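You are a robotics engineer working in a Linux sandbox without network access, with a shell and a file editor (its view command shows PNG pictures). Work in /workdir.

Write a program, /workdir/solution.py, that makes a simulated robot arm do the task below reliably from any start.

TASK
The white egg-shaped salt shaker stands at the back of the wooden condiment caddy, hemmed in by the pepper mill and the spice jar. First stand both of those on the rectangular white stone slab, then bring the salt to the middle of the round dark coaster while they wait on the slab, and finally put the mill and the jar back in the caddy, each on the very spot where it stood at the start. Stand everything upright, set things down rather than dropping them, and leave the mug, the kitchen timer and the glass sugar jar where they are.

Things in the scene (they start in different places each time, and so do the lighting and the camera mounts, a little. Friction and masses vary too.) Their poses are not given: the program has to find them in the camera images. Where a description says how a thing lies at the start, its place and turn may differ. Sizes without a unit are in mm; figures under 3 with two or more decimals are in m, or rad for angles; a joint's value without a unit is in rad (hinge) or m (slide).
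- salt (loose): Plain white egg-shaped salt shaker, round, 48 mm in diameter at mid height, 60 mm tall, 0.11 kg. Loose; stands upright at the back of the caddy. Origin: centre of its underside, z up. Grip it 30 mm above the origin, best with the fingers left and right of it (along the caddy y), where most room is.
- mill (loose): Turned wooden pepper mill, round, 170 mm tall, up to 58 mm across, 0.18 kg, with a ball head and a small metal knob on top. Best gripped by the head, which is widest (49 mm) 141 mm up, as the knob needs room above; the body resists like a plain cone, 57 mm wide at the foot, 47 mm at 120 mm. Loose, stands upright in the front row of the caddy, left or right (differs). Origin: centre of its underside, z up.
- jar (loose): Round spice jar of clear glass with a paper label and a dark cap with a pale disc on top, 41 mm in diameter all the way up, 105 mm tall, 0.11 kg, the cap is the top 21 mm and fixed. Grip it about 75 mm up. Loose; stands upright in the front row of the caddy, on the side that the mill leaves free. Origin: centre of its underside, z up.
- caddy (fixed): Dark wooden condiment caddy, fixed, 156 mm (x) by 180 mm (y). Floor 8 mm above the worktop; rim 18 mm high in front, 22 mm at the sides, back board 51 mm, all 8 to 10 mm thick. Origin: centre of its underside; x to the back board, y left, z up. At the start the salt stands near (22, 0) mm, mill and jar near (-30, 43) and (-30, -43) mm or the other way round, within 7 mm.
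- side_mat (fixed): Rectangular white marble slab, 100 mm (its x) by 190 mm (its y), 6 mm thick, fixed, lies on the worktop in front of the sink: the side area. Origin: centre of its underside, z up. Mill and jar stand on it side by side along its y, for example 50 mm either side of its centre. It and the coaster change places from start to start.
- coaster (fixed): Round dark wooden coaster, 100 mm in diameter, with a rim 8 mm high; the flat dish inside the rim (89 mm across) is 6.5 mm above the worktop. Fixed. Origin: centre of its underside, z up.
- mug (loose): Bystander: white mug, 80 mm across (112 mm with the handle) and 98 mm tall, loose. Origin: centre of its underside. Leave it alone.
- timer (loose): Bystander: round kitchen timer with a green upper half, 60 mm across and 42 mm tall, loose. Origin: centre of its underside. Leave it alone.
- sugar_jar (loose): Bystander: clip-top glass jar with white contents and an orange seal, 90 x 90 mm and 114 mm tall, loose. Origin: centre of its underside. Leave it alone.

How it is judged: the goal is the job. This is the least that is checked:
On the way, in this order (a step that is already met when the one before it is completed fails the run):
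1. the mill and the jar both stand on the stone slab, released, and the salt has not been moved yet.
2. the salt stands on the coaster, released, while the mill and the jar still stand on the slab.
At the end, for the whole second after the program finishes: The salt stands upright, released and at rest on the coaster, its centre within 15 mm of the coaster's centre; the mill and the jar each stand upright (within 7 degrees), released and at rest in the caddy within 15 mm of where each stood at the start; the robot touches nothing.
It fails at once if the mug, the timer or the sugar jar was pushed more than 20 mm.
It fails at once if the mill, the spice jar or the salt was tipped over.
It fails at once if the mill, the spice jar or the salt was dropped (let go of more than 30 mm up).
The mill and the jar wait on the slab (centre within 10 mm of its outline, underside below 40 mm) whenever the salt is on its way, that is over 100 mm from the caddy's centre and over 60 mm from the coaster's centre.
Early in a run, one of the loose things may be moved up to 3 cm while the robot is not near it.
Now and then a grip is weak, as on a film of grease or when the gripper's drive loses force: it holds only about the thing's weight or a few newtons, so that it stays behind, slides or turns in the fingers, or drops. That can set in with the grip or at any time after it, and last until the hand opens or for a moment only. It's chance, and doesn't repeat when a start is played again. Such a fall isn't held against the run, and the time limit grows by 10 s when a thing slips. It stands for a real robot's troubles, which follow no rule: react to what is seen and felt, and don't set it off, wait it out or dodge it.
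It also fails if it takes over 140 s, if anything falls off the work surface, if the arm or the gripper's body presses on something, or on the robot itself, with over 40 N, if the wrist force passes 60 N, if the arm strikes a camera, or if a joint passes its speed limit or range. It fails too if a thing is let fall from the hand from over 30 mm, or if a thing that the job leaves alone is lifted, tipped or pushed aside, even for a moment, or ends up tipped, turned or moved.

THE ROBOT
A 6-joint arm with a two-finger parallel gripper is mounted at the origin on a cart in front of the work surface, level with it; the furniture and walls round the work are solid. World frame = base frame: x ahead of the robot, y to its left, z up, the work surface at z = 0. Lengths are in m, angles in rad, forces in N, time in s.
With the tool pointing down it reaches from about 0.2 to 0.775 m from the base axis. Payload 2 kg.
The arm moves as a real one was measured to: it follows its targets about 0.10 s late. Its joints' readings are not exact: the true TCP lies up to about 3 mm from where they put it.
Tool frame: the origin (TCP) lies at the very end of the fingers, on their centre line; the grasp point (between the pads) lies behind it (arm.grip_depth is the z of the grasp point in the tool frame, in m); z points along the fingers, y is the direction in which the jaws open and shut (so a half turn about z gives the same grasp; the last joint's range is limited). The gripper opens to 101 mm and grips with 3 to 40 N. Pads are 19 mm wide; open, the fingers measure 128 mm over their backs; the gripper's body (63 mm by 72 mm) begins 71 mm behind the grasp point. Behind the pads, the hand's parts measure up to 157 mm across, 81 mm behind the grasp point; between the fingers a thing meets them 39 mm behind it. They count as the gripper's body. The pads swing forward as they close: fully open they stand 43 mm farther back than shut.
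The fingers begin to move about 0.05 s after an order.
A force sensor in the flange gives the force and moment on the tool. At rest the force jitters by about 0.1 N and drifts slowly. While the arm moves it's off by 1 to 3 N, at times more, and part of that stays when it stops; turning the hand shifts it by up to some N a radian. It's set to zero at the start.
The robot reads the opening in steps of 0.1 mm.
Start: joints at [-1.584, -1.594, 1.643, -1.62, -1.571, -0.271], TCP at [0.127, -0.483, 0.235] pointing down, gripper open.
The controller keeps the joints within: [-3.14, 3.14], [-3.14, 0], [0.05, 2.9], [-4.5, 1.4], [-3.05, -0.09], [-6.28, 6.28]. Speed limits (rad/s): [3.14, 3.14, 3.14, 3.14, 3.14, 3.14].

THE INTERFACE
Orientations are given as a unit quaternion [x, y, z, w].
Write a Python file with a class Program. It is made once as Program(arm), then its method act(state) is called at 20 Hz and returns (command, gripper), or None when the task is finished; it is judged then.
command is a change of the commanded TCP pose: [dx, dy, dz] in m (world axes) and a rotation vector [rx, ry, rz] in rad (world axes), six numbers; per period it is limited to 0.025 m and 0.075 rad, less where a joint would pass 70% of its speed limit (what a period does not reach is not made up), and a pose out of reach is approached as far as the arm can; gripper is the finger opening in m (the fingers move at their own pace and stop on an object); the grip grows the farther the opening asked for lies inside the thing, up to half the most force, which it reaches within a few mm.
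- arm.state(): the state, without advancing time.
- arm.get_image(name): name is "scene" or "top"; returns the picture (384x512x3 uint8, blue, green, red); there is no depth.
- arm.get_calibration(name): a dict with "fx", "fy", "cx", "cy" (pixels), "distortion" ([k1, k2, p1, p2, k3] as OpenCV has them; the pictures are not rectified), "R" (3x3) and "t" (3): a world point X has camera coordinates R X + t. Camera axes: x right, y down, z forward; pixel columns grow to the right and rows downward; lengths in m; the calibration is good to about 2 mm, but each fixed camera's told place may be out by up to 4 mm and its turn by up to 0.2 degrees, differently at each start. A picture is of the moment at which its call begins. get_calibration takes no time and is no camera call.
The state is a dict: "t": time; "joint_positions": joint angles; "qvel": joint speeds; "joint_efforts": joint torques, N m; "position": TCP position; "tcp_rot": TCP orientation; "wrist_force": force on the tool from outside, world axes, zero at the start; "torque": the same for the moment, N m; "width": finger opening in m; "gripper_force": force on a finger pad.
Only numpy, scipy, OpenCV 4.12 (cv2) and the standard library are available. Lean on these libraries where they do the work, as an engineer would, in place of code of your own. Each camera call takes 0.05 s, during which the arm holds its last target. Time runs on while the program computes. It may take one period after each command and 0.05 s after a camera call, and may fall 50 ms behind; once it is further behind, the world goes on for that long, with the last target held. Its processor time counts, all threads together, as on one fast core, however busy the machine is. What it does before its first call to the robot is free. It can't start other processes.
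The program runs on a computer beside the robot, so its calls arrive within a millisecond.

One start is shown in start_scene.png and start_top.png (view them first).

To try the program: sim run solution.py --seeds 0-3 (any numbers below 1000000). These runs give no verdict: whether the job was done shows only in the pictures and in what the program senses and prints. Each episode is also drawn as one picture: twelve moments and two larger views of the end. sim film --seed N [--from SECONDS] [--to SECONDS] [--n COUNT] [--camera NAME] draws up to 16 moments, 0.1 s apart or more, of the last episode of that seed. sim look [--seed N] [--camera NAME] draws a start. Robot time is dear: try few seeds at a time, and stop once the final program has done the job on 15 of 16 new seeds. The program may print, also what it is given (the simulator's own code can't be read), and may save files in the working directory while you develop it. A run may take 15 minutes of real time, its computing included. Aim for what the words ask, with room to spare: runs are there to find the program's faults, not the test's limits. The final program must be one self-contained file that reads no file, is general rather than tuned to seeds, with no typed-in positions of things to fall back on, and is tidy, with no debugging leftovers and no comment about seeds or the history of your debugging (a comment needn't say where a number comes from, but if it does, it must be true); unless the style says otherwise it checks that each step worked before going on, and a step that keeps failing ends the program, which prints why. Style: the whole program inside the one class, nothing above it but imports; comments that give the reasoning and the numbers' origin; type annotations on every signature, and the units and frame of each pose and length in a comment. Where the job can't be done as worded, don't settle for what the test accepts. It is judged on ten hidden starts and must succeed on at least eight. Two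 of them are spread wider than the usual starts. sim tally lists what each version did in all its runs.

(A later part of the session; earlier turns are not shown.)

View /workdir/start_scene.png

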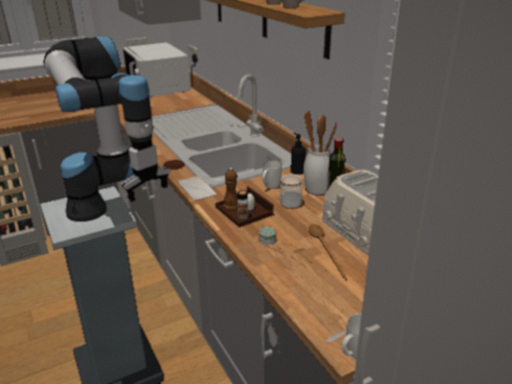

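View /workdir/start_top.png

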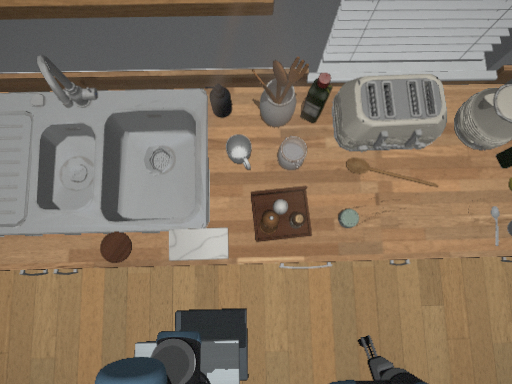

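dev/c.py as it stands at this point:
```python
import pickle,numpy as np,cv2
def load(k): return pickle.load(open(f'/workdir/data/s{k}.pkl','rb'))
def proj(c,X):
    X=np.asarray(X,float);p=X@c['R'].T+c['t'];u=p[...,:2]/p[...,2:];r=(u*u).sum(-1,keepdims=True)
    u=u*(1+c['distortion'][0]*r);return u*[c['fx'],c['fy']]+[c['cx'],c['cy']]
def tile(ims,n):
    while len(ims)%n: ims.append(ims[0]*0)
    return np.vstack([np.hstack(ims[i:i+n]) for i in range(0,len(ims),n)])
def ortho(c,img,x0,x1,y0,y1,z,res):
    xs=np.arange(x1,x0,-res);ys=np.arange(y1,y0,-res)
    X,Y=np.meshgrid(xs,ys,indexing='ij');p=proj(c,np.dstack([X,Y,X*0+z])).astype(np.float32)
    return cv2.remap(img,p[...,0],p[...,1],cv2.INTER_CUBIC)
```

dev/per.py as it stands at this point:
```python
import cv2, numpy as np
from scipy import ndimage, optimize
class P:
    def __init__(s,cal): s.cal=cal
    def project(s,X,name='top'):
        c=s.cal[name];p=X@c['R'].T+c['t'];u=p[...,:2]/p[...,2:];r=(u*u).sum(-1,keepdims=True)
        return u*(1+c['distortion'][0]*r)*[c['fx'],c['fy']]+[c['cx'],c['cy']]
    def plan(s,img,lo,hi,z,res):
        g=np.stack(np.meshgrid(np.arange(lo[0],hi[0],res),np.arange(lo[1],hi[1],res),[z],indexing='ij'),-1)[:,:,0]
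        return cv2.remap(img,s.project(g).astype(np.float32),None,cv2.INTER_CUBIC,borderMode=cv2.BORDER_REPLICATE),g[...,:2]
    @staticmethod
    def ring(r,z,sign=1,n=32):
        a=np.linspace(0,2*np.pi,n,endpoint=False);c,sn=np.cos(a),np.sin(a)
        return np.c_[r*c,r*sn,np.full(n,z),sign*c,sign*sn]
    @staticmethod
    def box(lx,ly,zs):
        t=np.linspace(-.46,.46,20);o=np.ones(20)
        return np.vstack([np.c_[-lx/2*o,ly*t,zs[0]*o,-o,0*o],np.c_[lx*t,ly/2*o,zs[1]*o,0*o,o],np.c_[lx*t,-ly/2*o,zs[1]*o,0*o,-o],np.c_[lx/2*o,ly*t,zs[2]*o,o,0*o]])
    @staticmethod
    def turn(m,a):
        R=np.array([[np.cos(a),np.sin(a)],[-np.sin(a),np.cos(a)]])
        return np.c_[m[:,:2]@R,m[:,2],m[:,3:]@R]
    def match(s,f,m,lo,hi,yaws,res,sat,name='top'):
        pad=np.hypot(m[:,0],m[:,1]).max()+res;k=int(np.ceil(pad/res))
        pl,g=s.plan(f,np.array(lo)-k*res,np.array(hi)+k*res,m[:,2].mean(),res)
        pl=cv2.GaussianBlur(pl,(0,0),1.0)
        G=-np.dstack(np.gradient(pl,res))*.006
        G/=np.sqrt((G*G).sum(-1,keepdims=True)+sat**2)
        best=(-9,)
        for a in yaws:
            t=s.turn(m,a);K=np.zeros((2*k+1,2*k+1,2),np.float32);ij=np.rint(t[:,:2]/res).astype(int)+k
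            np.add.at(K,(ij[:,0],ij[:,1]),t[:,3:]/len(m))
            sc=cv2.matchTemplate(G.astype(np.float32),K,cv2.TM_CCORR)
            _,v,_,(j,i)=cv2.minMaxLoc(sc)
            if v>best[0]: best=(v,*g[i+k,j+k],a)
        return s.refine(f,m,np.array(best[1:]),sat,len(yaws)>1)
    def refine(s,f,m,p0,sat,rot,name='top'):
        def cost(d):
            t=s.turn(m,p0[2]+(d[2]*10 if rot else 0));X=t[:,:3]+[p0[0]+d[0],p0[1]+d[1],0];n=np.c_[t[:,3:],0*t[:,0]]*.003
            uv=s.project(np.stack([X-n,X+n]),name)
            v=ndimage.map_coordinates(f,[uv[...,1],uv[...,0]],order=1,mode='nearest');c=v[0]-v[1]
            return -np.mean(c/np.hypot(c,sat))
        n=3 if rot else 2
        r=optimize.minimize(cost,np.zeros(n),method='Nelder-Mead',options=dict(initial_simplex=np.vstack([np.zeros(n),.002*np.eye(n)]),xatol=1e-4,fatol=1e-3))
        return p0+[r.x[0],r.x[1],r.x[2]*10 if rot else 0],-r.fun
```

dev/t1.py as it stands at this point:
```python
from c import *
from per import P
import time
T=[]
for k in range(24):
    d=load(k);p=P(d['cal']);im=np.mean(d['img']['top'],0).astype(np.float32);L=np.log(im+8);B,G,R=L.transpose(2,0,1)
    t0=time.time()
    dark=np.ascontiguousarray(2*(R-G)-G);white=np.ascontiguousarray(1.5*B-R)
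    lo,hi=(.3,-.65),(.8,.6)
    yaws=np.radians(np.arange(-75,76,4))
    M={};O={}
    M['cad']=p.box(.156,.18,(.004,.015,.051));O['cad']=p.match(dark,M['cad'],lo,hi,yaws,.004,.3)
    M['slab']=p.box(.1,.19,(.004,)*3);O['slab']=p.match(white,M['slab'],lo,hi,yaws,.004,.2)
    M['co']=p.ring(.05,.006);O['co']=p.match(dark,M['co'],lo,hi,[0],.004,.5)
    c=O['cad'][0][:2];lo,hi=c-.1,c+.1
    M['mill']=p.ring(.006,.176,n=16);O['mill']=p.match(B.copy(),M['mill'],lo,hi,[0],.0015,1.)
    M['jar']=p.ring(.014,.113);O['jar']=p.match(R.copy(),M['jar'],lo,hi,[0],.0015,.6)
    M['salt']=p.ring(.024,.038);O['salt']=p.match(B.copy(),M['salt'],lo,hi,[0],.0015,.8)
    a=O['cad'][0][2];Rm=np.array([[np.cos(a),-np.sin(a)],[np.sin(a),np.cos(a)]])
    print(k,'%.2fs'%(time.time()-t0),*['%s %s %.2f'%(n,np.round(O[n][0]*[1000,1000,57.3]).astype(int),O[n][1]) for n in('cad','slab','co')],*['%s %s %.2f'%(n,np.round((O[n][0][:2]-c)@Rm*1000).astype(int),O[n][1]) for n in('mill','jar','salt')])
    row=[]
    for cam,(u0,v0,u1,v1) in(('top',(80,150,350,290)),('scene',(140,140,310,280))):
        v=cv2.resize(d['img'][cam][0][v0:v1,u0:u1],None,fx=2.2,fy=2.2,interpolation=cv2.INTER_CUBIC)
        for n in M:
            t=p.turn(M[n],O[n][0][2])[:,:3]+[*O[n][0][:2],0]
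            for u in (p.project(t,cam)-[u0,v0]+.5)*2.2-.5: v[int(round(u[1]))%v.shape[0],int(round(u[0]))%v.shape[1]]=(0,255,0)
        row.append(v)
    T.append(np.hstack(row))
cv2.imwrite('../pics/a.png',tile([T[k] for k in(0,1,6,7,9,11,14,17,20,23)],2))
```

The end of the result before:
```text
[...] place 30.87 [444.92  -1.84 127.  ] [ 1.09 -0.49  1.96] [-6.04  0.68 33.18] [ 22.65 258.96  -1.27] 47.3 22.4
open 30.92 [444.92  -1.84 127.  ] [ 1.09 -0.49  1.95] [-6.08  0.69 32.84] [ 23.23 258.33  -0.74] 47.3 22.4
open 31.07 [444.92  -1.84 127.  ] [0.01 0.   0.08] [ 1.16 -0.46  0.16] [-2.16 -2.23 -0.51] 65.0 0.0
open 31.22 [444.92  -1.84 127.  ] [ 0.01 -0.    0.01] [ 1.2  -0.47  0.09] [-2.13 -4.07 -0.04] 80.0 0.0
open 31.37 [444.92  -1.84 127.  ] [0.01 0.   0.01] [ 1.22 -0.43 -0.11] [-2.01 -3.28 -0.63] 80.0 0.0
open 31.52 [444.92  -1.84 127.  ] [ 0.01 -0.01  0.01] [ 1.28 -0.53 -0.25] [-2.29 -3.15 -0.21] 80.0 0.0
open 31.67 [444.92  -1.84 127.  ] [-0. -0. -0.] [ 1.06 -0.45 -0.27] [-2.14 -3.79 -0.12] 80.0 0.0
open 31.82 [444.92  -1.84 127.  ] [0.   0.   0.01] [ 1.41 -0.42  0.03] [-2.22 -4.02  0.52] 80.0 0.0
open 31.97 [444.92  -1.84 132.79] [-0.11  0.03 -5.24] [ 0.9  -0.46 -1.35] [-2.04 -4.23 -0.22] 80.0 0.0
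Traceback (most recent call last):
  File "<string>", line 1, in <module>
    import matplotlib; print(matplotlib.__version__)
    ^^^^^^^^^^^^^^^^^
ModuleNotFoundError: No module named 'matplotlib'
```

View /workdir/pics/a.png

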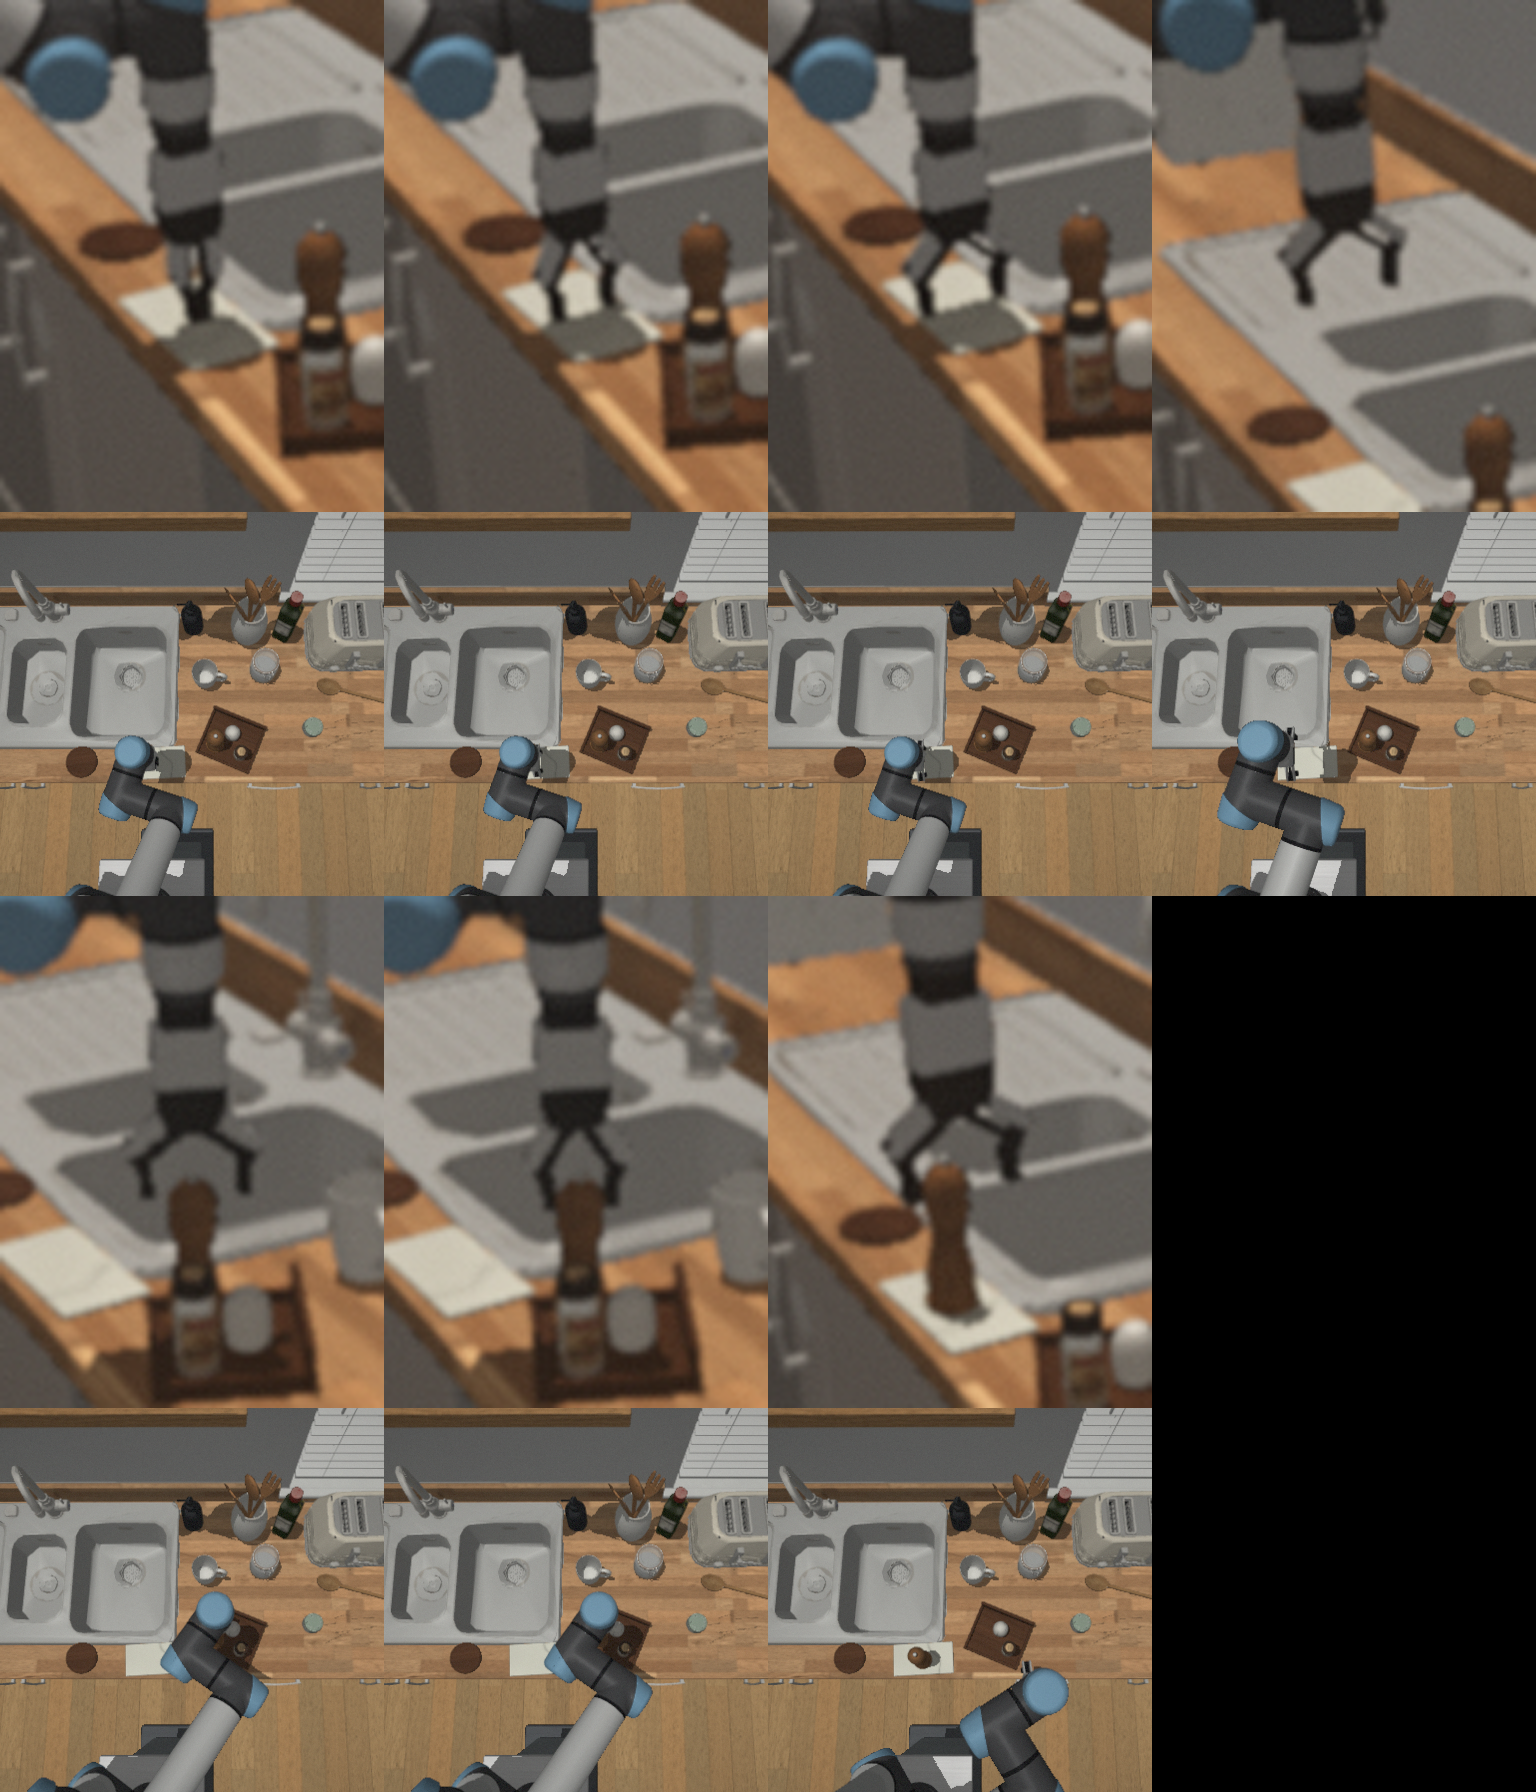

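```bash
cd /workdir; cat > solution.py <<'E'
from collections.abc import Generator
from typing import Any

import cv2
import numpy as np
from scipy import ndimage, optimize
from scipy.spatial.transform import Rotation


class Program:
    Steps = Generator[tuple[np.ndarray, float], None, Any]

    class Failure(Exception):
        pass

    PERIOD = 0.05
    THINGS = {
        "mill": dict(height=0.170, radius=0.029, width=0.049, grip=0.143, weight=1.8, mark=(0.006, 0.168)),
        "jar": dict(height=0.105, radius=0.021, width=0.041, grip=0.075, weight=1.1, mark=(0.014, 0.105)),
        "salt": dict(height=0.060, radius=0.024, width=0.048, grip=0.030, weight=1.1, mark=(0.024, 0.030)),
    }
    CADDY_FLOOR, SLAB_TOP, COASTER_DISH = 0.008, 0.006, 0.0065
    REGION = (np.array([0.30, -0.70]), np.array([0.80, 0.60]))
    TRAVEL_Z = 0.21
    CARRY_Z = 0.040
    CAP_RADIUS, CAP_HEIGHT = 0.038, 0.38

    def __init__(self, arm: Any) -> None:
        self.arm = arm
        self.cameras = {name: arm.get_calibration(name) for name in ("top", "scene")}
        self.state = arm.state()
        self.position = np.array(self.state["position"])
        self.rotation = Rotation.from_quat(self.state["tcp_rot"])
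        self.opening = 0.08
        self.places = {}
        self.steps = self._job()

    def act(self, state: dict) -> tuple[np.ndarray, float] | None:
        self.state = state
        try:
            return next(self.steps, None)
        except self.Failure as reason:
            print(f"Stopped at {state['t']:.1f} s: {reason}")
            return None

    def _note(self, *a): pass

    # ---- job
    def _job(self) -> Steps:
        top = self.cameras["top"]
        self.lookout = np.r_[(-top["R"].T @ top["t"])[:2] - [0.08, 0.0], self.TRAVEL_Z]
        yield from self._move(self.lookout, self._hand(0.0), 0.3)
        yield from self._wait(0.3)
        self._snap()
        self._align_camera()
        self._survey()
        home = {name: self.places[name].copy() for name in ("mill", "jar")}
        along = self._heading(self.slab[2] + np.pi / 2)
        along *= np.sign(along @ (self.slab[:2] - self.caddy[:2]))
        row = self.slab[:2] - 0.008 * self._heading(self.slab[2])
        aside = {"mill": np.r_[row + 0.05 * along, self.SLAB_TOP], "jar": np.r_[row - 0.05 * along, self.SLAB_TOP]}
        yield from self._bring("mill", aside["mill"], self.slab[2])
        yield from self._bring("jar", aside["jar"], self.slab[2])
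        yield from self._bring("salt", np.r_[self.coaster[:2], self.COASTER_DISH], self.slab[2] + np.pi / 2)
        yield from self._bring("jar", home["jar"], self.caddy[2])
        yield from self._bring("mill", home["mill"], self.caddy[2])
        print("Done")

    def _bring(self, name: str, goal: np.ndarray, yaw: float) -> Steps:
        for _ in range(4):
            self._note("bring", name, self.places[name], goal)
            if (yield from self._pick(name)):
                if (yield from self._carry(name, goal, yaw)):
                    yield from self._set_down(name, goal)
            yield from self._withdraw()
            self._note("look")
            self._snap()
            for other in self.THINGS:
                place = self._find(other)
                if place is None:
                    raise self.Failure(f"cannot see the {other} standing")
                self.places[other] = place
            self._map_bystanders()
            self._note("error", name, self.places[name] - goal)
            if np.linalg.norm(self.places[name][:2] - goal[:2]) < 0.009:
                return
        raise self.Failure(f"the {name} did not get to its place")

    def _tcp_height(self, name: str) -> float:
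        thing = self.THINGS[name]
        return thing["grip"] + self.arm.grip_depth - self._setback(thing["width"])

    @staticmethod
    def _setback(opening: float) -> float:
        return 0.055 - np.sqrt(0.055**2 - (opening / 2 + 0.0032) ** 2)

    def _pick(self, name: str) -> Steps:
        thing, place = self.THINGS[name], self.places[name]
        yaw = self.caddy[2] if np.linalg.norm(place[:2] - self.caddy[:2]) < 0.12 else self.slab[2]
        if name == "salt":
            yaw += np.pi / 2
        self.opening = thing["width"] + 0.030
        yield from self._move(np.r_[place[:2], self.TRAVEL_Z], self._hand(yaw), 0.3)
        self._note("descend")
        if not (yield from self._move(place + [0, 0, self._tcp_height(name)], None, 0.15, 8.0)):
            self._note("blocked")
            return False
        empty = yield from self._weigh()
        self._note("close")
        while self.opening > thing["width"] - 0.012:
            self.opening -= 0.003
            yield from self._wait(self.PERIOD)
        self.opening = 0.015
        yield from self._wait(0.3)
        self._note("lift", self.state["width"], self.state["gripper_force"])
        if abs(self.state["width"] - thing["width"]) > 0.008:
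            return False
        yield from self._move(self.position + [0, 0, 0.012], None, 0.04)
        load = empty - (yield from self._weigh())
        self._note("lifted", load, self.state["width"], self.state["gripper_force"])
        return self.state["width"] > 0.02

    def _carry(self, name: str, goal: np.ndarray, yaw: float) -> Steps:
        turn = self._hand(yaw)
        path = self._plan(name, goal, turn)
        self._note("carry", path[:, 2].max() - self._tcp_height(name))
        yield from self._move(path[0], None, 0.1)
        yield from self._follow(path, turn, 0.16, 10.0)
        return self.state["width"] > 0.02

    def _set_down(self, name: str, goal: np.ndarray) -> Steps:
        rest = goal + [0, 0, self._tcp_height(name)]
        self._note("lower")
        yield from self._move(rest + [0, 0, self.CARRY_Z - goal[2]], None, 0.12, 8.0)
        free = yield from self._weigh()
        while self.position[2] > rest[2] - 0.008:
            if self.state["wrist_force"][2] - free > 3.0:
                yield from self._step(np.r_[self.position[:2], self.state["position"][2]], self.rotation)
                break
            speed = 0.015 if self.position[2] > rest[2] + 0.003 else 0.005
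            yield from self._step(self.position - [0, 0, speed * self.PERIOD], self.rotation)
        self._note("down", self.state["position"][2] - rest[2], self.state["width"], self.state["gripper_force"])

    def _withdraw(self) -> Steps:
        self._note("open")
        self.opening = max(self.state["width"], 0.04)
        wide = min(self.opening + 0.030, 0.08)
        while self.opening < wide:
            self.opening += 0.003
            yield from self._wait(self.PERIOD)
        yield from self._wait(0.15)
        yield from self._move(np.r_[self.position[:2], max(self.TRAVEL_Z, self.position[2])], None, 0.22)
        yield from self._move(self.lookout, self._hand(0.0), 0.3)
        yield from self._wait(0.15)

    # ---- planning
    def _plan(self, name: str, goal: np.ndarray, turn: Rotation) -> np.ndarray:
        discs = [np.r_[p[:2], self.THINGS[n]["radius"], p[2] + self.THINGS[n]["height"]]
                 for n, p in self.places.items() if n != name]
        back, left = self._heading(self.caddy[2]), self._heading(self.caddy[2] + np.pi / 2)
        discs += [np.r_[self.caddy[:2] + 0.073 * back + y * left, 0.008, 0.051] for y in np.linspace(-0.085, 0.085, 13)]
        discs = np.vstack([discs, self.bystanders])
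        start, end = self.position[:2], goal[:2]
        discs = discs[np.linalg.norm(discs[:, :2] - (start + end) / 2, axis=1) < np.linalg.norm(end - start) / 2 + 0.2]
        u = np.linspace(0, 1, 50)[:, None]
        side = self._heading(np.arctan2(*(end - start)[::-1]) + np.pi / 2)
        rotations = self.rotation * Rotation.from_rotvec(self._turned(u) * (self.rotation.inv() * turn).as_rotvec())
        jaws = rotations.apply([0, 1, 0])[:, :2]
        tcp = self._tcp_height(name)
        parts = [(0.0, self.THINGS[name]["radius"], 0.0), (0.0, 0.038, tcp + 0.06),
                 (0.04, 0.02, tcp), (-0.04, 0.02, tcp)]
        best_cost, best = np.inf, None
        bows = np.linspace(-0.12, 0.12, 9)
        for first in bows:
            for second in bows:
                ease = np.minimum(1, np.minimum(u, 1 - u) / 0.2)
                xy = start + u * (end - start) + side * (first * (1 - u) + second * u) * np.sin(ease * np.pi / 2)
                arc = np.r_[0, np.cumsum(np.linalg.norm(np.diff(xy, axis=0), axis=1))]
                need = np.full(len(u), self.CARRY_Z)
                for offset, radius, above in parts:
                    gap = np.linalg.norm((xy + offset * jaws)[:, None] - discs[:, :2], axis=2) - discs[:, 2] - radius
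                    margin = np.minimum(np.maximum(gap[0] - 1e-4, 0.003) + 0.2 * arc[:, None],
                                        np.maximum(gap[-1] - 1e-4, 0.003) + 0.2 * (arc[-1] - arc[:, None]))
                    near = gap < np.minimum(margin, 0.015)
                    need = np.maximum(need, np.where(near, discs[:, 3] + 0.02 - above, 0).max(axis=1))
                need = ndimage.maximum_filter1d(need, 3)
                z = (need - 1.5 * np.abs(arc[:, None] - arc)).max(axis=1)
                cell = ((xy - self.REGION[0]) / 0.004).T
                risk = ndimage.map_coordinates(self.brink, cell, order=1, mode="nearest")
                cost = np.trapezoid(1 + 60 * (z - self.CARRY_Z) + 100 * risk, arc)
                if cost < best_cost:
                    best_cost, best = cost, np.c_[xy, z + tcp]
        return best

    # ---- motion
    @staticmethod
    def _heading(yaw: float) -> np.ndarray:
        return np.array([np.cos(yaw), np.sin(yaw)])

    @staticmethod
    def _turned(u: np.ndarray) -> np.ndarray:
        return np.sin(np.pi / 2 * np.minimum(u / 0.7, 1)) ** 2

    def _hand(self, yaw: float) -> Rotation:
        options = []
        for jaws in (self._heading(yaw), -self._heading(yaw)):
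            y, z = np.r_[jaws, 0.0], np.array([0.0, 0.0, -1.0])
            options.append(Rotation.from_matrix(np.c_[np.cross(y, z), y, z]))
        def cost(option: Rotation) -> float:
            swing = (self.rotation.inv() * option).as_rotvec()[2]
            return abs(swing) + 0.3 * abs(self.state["joint_positions"][5] + swing)
        return min(options, key=cost)

    def _step(self, position: np.ndarray, rotation: Rotation) -> Steps:
        command = np.r_[position - self.position, (rotation * self.rotation.inv()).as_rotvec()]
        self.position, self.rotation = position, rotation
        yield command, self.opening

    def _wait(self, seconds: float) -> Steps:
        for _ in range(round(seconds / self.PERIOD)):
            yield from self._step(self.position, self.rotation)

    def _weigh(self) -> Steps:
        yield from self._wait(0.15)
        readings = []
        for _ in range(4):
            yield from self._wait(self.PERIOD)
            readings.append(self.state["wrist_force"][2])
        return float(np.mean(readings))

    def _move(self, position: np.ndarray, rotation: Rotation | None, speed: float, limit: float = 25.0) -> Steps:
        return (yield from self._follow(np.linspace(self.position, position, 50),
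                                        self.rotation if rotation is None else rotation, speed, limit))

    def _follow(self, path: np.ndarray, rotation: Rotation, speed: float, limit: float) -> Steps:
        arc = np.r_[0, np.cumsum(np.linalg.norm(np.diff(path, axis=0), axis=1))]
        first, swing = self.rotation, (self.rotation.inv() * rotation).as_rotvec()
        angle = np.linalg.norm(swing)
        if arc[-1] < 1e-4 and angle < 1e-3:
            return True
        share = self._turned(np.linspace(0, 1, len(path)))
        clock = np.r_[0, np.cumsum(np.maximum(np.diff(arc) / speed, np.diff(share) * angle / 1.3) + 1e-6)]
        count = int(np.ceil(clock[-1] / self.PERIOD))
        times = np.linspace(0, clock[-1], count + 1)
        samples = np.c_[[np.interp(times, clock, column) for column in (*path.T, share)]].T
        ramp = np.hanning(10)[1:-1]
        samples = np.pad(samples, ((len(ramp) - 1,) * 2, (0, 0)), mode="edge")
        samples = np.array([np.convolve(column, ramp / ramp.sum(), "valid") for column in samples.T]).T
        before = np.array(self.state["wrist_force"])
        for sample in samples[1:]:
            yield from self._step(sample[:3], first * Rotation.from_rotvec(sample[3] * swing))
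            if np.linalg.norm(self.state["wrist_force"] - before) > limit:
                self._note("force", self.state["wrist_force"] - before)
        return True

    # ---- vision
    def _snap(self) -> None:
        self.image = np.log(np.mean([self.arm.get_image("top") for _ in range(2)], axis=0, dtype=np.float32) + 8)

    def _channel(self, blue: float, green: float, red: float) -> np.ndarray:
        return self.image @ np.float32([blue, green, red])

    def _project(self, points: np.ndarray, camera: str = "top") -> np.ndarray:
        c = self.cameras[camera]
        seen = points @ c["R"].T + c["t"]
        ray = seen[..., :2] / seen[..., 2:]
        r2 = (ray**2).sum(axis=-1, keepdims=True)
        return ray * (1 + c["distortion"][0] * r2) * [c["fx"], c["fy"]] + [c["cx"], c["cy"]]

    def _plan_view(self, image: np.ndarray, low: np.ndarray, high: np.ndarray, z: float, cell: float) -> tuple[np.ndarray, np.ndarray]:
        grid = np.stack(np.meshgrid(np.arange(low[0], high[0], cell), np.arange(low[1], high[1], cell), [z], indexing="ij"), -1)[:, :, 0]
        view = cv2.remap(image, self._project(grid).astype(np.float32), None, cv2.INTER_CUBIC, borderMode=cv2.BORDER_REPLICATE)
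        return view, grid[..., :2]

    def _sample(self, image: np.ndarray, points: np.ndarray) -> np.ndarray:
        pixels = self._project(points)
        return ndimage.map_coordinates(image, [pixels[..., 1], pixels[..., 0]], order=1, mode="nearest")

    @staticmethod
    def _ring(radius: float, z: float) -> np.ndarray:
        a = np.linspace(0, 2 * np.pi, 32, endpoint=False)
        return np.c_[radius * np.cos(a), radius * np.sin(a), np.full(32, z), np.cos(a), np.sin(a)]

    @staticmethod
    def _box(size_x: float, size_y: float, front: float, sides: float, back: float) -> np.ndarray:
        return np.array([row for t in np.linspace(-0.46, 0.46, 20) for row in (
            (-size_x / 2, t * size_y, front, -1, 0), (size_x / 2, t * size_y, back, 1, 0),
            (t * size_x, size_y / 2, sides, 0, 1), (t * size_x, -size_y / 2, sides, 0, -1))])

    @staticmethod
    def _posed(outline: np.ndarray, pose: np.ndarray) -> np.ndarray:
        turn = np.array([[np.cos(pose[2]), np.sin(pose[2])], [-np.sin(pose[2]), np.cos(pose[2])]])
        return np.c_[outline[:, :2] @ turn + pose[:2], outline[:, 2], outline[:, 3:] @ turn]

    def _match(self, image, outline, low, high, yaws, cell, contrast):
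        pad = int(np.linalg.norm(outline[:, :2], axis=1).max() / cell) + 2
        view, grid = self._plan_view(image, low - pad * cell, high + pad * cell, outline[:, 2].mean(), cell)
        edges = -0.006 * np.dstack(np.gradient(cv2.GaussianBlur(view, (0, 0), 1.0), cell))
        edges = (edges / np.sqrt((edges**2).sum(axis=-1, keepdims=True) + contrast**2)).astype(np.float32)
        best, rough = -np.inf, None
        for yaw in yaws:
            turned = self._posed(outline, np.array([0, 0, yaw]))
            kernel = np.zeros((2 * pad + 1, 2 * pad + 1, 2), np.float32)
            np.add.at(kernel, tuple(np.rint(turned[:, :2] / cell).astype(int).T + pad), turned[:, 3:])
            _, score, _, (column, row) = cv2.minMaxLoc(cv2.matchTemplate(edges, kernel, cv2.TM_CCORR))
            if score > best:
                best, rough = score, np.r_[grid[row + pad, column + pad], yaw]
        scale = np.array([1, 1, 10 if len(yaws) > 1 else 0])

        def misfit(change: np.ndarray) -> float:
            posed = self._posed(outline, rough + scale * change)
            out = 0.003 * np.c_[posed[:, 3:], np.zeros(len(posed))]
            step = self._sample(image, posed[:, :3] - out) - self._sample(image, posed[:, :3] + out)
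            return -float(np.mean(step / np.hypot(step, contrast)))

        fit = optimize.minimize(misfit, np.zeros(3), method="Nelder-Mead", options=dict(
            initial_simplex=np.vstack([np.zeros(3), 0.002 * np.eye(3)]), xatol=1e-4, fatol=1e-3, maxfev=120))
        return rough + scale * fit.x, -fit.fun

    def _align_camera(self) -> None:
        tcp = self.state["position"]
        pose, score = self._match(self._channel(1, 0, -1), self._ring(self.CAP_RADIUS, tcp[2] + self.CAP_HEIGHT),
                                  tcp[:2] - 0.02, tcp[:2] + 0.02, [0.0], 0.0015, 0.3)
        self._note("cap", pose[:2] - tcp[:2], score)

    def _survey(self) -> None:
        dark, yaws = self._channel(0, -3, 2), np.radians(np.arange(-80, 81, 4))
        self.caddy, a = self._match(dark, self._box(0.156, 0.180, 0.004, 0.015, 0.051), *self.REGION, yaws, 0.004, 0.3)
        self.slab, b = self._match(self._channel(1.5, 0, -1), self._box(0.1, 0.19, 0.004, 0.004, 0.004), *self.REGION, yaws, 0.004, 0.2)
        self.coaster, c = self._match(dark, self._ring(0.05, 0.006), *self.REGION, [0.0], 0.004, 0.5)
        self._note("survey", self.caddy, self.slab, self.coaster, a, b, c)
        for name in self.THINGS:
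            place = self._find(name)
            if place is None:
                raise self.Failure(f"cannot see the {name}")
            self.places[name] = place
        self._map_bystanders()

    def _within(self, xy, pose, half_x, half_y):
        d = xy - pose[:2]
        return (np.abs(d @ self._heading(pose[2])) < half_x) & (np.abs(d @ self._heading(pose[2] + np.pi / 2)) < half_y)

    def _floor(self, xy):
        if self._within(xy, self.caddy, 0.078, 0.09):
            return self.CADDY_FLOOR
        if self._within(xy, self.slab, 0.05, 0.095):
            return self.SLAB_TOP
        return self.COASTER_DISH if np.linalg.norm(xy - self.coaster[:2]) < 0.05 else 0.0

    def _find(self, name: str) -> np.ndarray | None:
        radius, height = self.THINGS[name]["mark"]
        channel, contrast = {"mill": ((1, 0, 0), 1.0), "jar": ((0, 0, 1), 0.6), "salt": ((1, 0, 0), 0.8)}[name]
        best = (0, None)
        for near, span in ((self.caddy, 0.1), (self.slab, 0.1), (self.coaster, 0.05)):
            pose, score = self._match(self._channel(*channel), self._ring(radius, height + self._floor(near[:2])), near[:2] - span, near[:2] + span, [0.0], 0.0015, contrast)
            if score > best[0]:
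                best = score, np.r_[pose[:2], self._floor(pose[:2])]
        self._note("find", name, best[1], best[0])
        return best[1] if best[0] > 0.45 else None

    def _map_bystanders(self) -> None:
        warmth, grid = self._plan_view(self._channel(-1, 0, 1), *self.REGION, 0.0, 0.004)
        grey = (warmth < 0.5 * np.percentile(warmth, 75)).astype(np.uint8)
        front = self.slab[0] - 0.05
        sink = cv2.morphologyEx(cv2.morphologyEx(grey, cv2.MORPH_CLOSE, np.ones((3, 3))), cv2.MORPH_OPEN, np.ones((55, 55)))
        known = cv2.dilate(sink, np.ones((11, 11))).astype(bool) | (grid[..., 0] < front)
        known |= self._within(grid, self.caddy, 0.09, 0.10) | self._within(grid, self.slab, 0.06, 0.105)
        known |= np.linalg.norm(grid - self.coaster[:2], axis=-1) < 0.06
        for name, place in self.places.items():
            known |= np.linalg.norm(grid - place[:2], axis=-1) < 0.05
        loose = ndimage.binary_opening(grey.astype(bool) & ~known, np.ones((2, 2)))
        rim = (loose & ~ndimage.binary_erosion(loose, iterations=2))[::2, ::2]
        self.bystanders = np.c_[grid[::2, ::2][rim], np.full((rim.sum(), 2), [0.008, 0.115])]
        self.brink = 0.004 * ndimage.distance_transform_edt(sink.astype(bool)) + 2 * np.maximum(front + 0.025 - grid[..., 0], 0)
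E
cat > dev/wrap.py <<'E'

import pickle as _pk, hashlib as _h
_Base=Program
class _Arm:
    def __init__(s,arm,o): s._a=arm;s._o=o;s.grip_depth=arm.grip_depth
    def state(s): return s._a.state()
    def get_calibration(s,n): return s._a.get_calibration(n)
    def get_image(s,n):
        im=s._a.get_image(n);s._o.ims.append((s._o.state['t'],n,im));return im
class Program(_Base):
    def __init__(s,arm):
        s.log=[];s.notes=[];s.ims=[];s.tag='';s.cal0={n:arm.get_calibration(n) for n in('top','scene')}
        s.key=_h.md5(np.array(s.cal0['top']['t']).tobytes()).hexdigest()[:6];print('KEY',s.key)
        super().__init__(_Arm(arm,s))
    def _note(s,*a):
        s.tag=a[0];s.notes.append((s.state['t'],a))
        if a[0]=='look': s.arm.get_image('scene')
    def act(s,st):
        try: r=super().act(st)
        except Exception:
            import traceback;print(traceback.format_exc());r=None
        s.log.append((s.tag,st,s.position.copy(),s.opening))
        if r is None or len(s.log)%600==0 or st['t']>138.5: _pk.dump((s.log,s.notes,s.ims,s.cal0),open(f'/workdir/data/run_{s.key}.pkl','wb'))
        return r
E
cat > dev/go.sh <<'E'
#!/bin/bash
cd /workdir; cat ${2:-solution.py} dev/wrap.py $3 > dev/logged.py
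sim run dev/logged.py --seeds $1 > dev/out.txt 2>&1; grep -v -e KEY -e drawn -e 'printed:' dev/out.txt | sed 's/(forces smoothed.*limit)//'
python3 - <<'F'
import re,os
for s,k in re.findall(r'seed (\d+): (?:(?!seed \d+:).)*?KEY (\w+)',open('dev/out.txt').read(),re.S):
    if os.path.exists(f'data/run_{k}.pkl'): os.rename(f'data/run_{k}.pkl',f'data/r{s}.pkl')
F
E
chmod +x dev/go.sh
cat > dev/notes.py <<'E'
import sys,pickle,numpy as np
np.set_printoptions(precision=4,suppress=True,linewidth=200)
for k in sys.argv[1].split(','):
    log,notes,ims,cal=pickle.load(open(f'/workdir/data/r{k}.pkl','rb'));print('==',k)
    for t,a in notes:
        if len(sys.argv)<3 or a[0] in sys.argv[2].split(','): print('%.1f'%t,*[round(float(x),4) if isinstance(x,(float,np.floating)) else x for x in a])
E
cat > dev/off.py <<'E'
import sys;sys.path.insert(0,'/workdir')
from c import *
from solution import Program
from scipy.spatial.transform import Rotation
class A:
    grip_depth=-.015
    def __init__(s,cal,ims,st): s.cal=cal;s.ims=ims;s.st=st
    def get_calibration(s,n): return dict(s.cal[n])
    def state(s): return s.st
    def get_image(s,n): return s.ims[n]
def mk(k):
    d=load(k);return Program(A(d['cal'],{n:d['img'][n][0] for n in d['img']},d['state']))
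E
cd dev; cat > t3.py <<'E'
from off import *
import time
T=[]
for k in (0,1,3,5,7,9,14,19,20,21,22,23):
    p=mk(k);p._snap();t0=time.time();p._survey();t1=time.time()
    v=ortho(p.cameras['top'],p.arm.ims['top'],.3,.8,-.6,.4,0,.0016)
    px=lambda q:(int((.4-q[1])/.0016),int((.8-q[0])/.0016))
    for b in p.bystanders: cv2.circle(v,px(b),1,(0,0,255))
    along=p._heading(p.slab[2]+np.pi/2);row=p.slab[:2]-.008*p._heading(p.slab[2])
    for n,g,y0,y1,col in(('mill',np.r_[row+.05*along,.006],p.caddy[2],p.slab[2],(0,255,0)),('jar',np.r_[row-.05*along,.006],p.caddy[2],p.slab[2],(255,255,0)),('salt',np.r_[p.coaster[:2],.0065],p.caddy[2]+np.pi/2,p.slab[2]+np.pi/2,(255,0,255))):
        p.position=p.places[n].copy();p.rotation=p._hand(y0);t2=time.time();path=p._plan(n,g,p._hand(y1));t3=time.time();p.places[n]=g
        for q in path: cv2.circle(v,px(q),int((q[2]-p._tcp_height(n))*50-1),col)
        print(k,n,round(path[:,2].max()-p._tcp_height(n),3),round(t3-t2,2),end=' | ')
    print(round(t1-t0,2));T.append(v)
cv2.imwrite('../pics/a.png',tile(T,3))
E
python3 t3.py
```

View /workdir/pics/a.png

```text
0 mill 0.04 0.03 | 0 jar 0.04 0.03 | 0 salt 0.04 0.04 | 0.68
1 mill 0.04 0.04 | 1 jar 0.04 0.03 | 1 salt 0.04 0.04 | 0.63
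3 mill 0.04 0.06 | 3 jar 0.04 0.04 | 3 salt 0.04 0.06 | 0.61
5 mill 0.04 0.04 | 5 jar 0.04 0.04 | 5 salt 0.04 0.04 | 0.62
7 mill 0.04 0.04 | 7 jar 0.04 0.05 | 7 salt 0.04 0.05 | 0.6
9 mill 0.04 0.05 | 9 jar 0.04 0.06 | 9 salt 0.04 0.04 | 0.6
14 mill 0.04 0.05 | 14 jar 0.04 0.03 | 14 salt 0.04 0.05 | 0.62
19 mill 0.04 0.05 | 19 jar 0.04 0.04 | 19 salt 0.04 0.05 | 0.62
20 mill 0.04 0.05 | 20 jar 0.04 0.07 | 20 salt 0.04 0.06 | 0.61
21 mill 0.04 0.05 | 21 jar 0.04 0.04 | 21 salt 0.04 0.05 | 0.57
22 mill 0.088 0.07 | 22 jar 0.04 0.04 | 22 salt 0.04 0.05 | 0.66
23 mill 0.04 0.05 | 23 jar 0.04 0.06 | 23 salt 0.135 0.06 | 0.6
```

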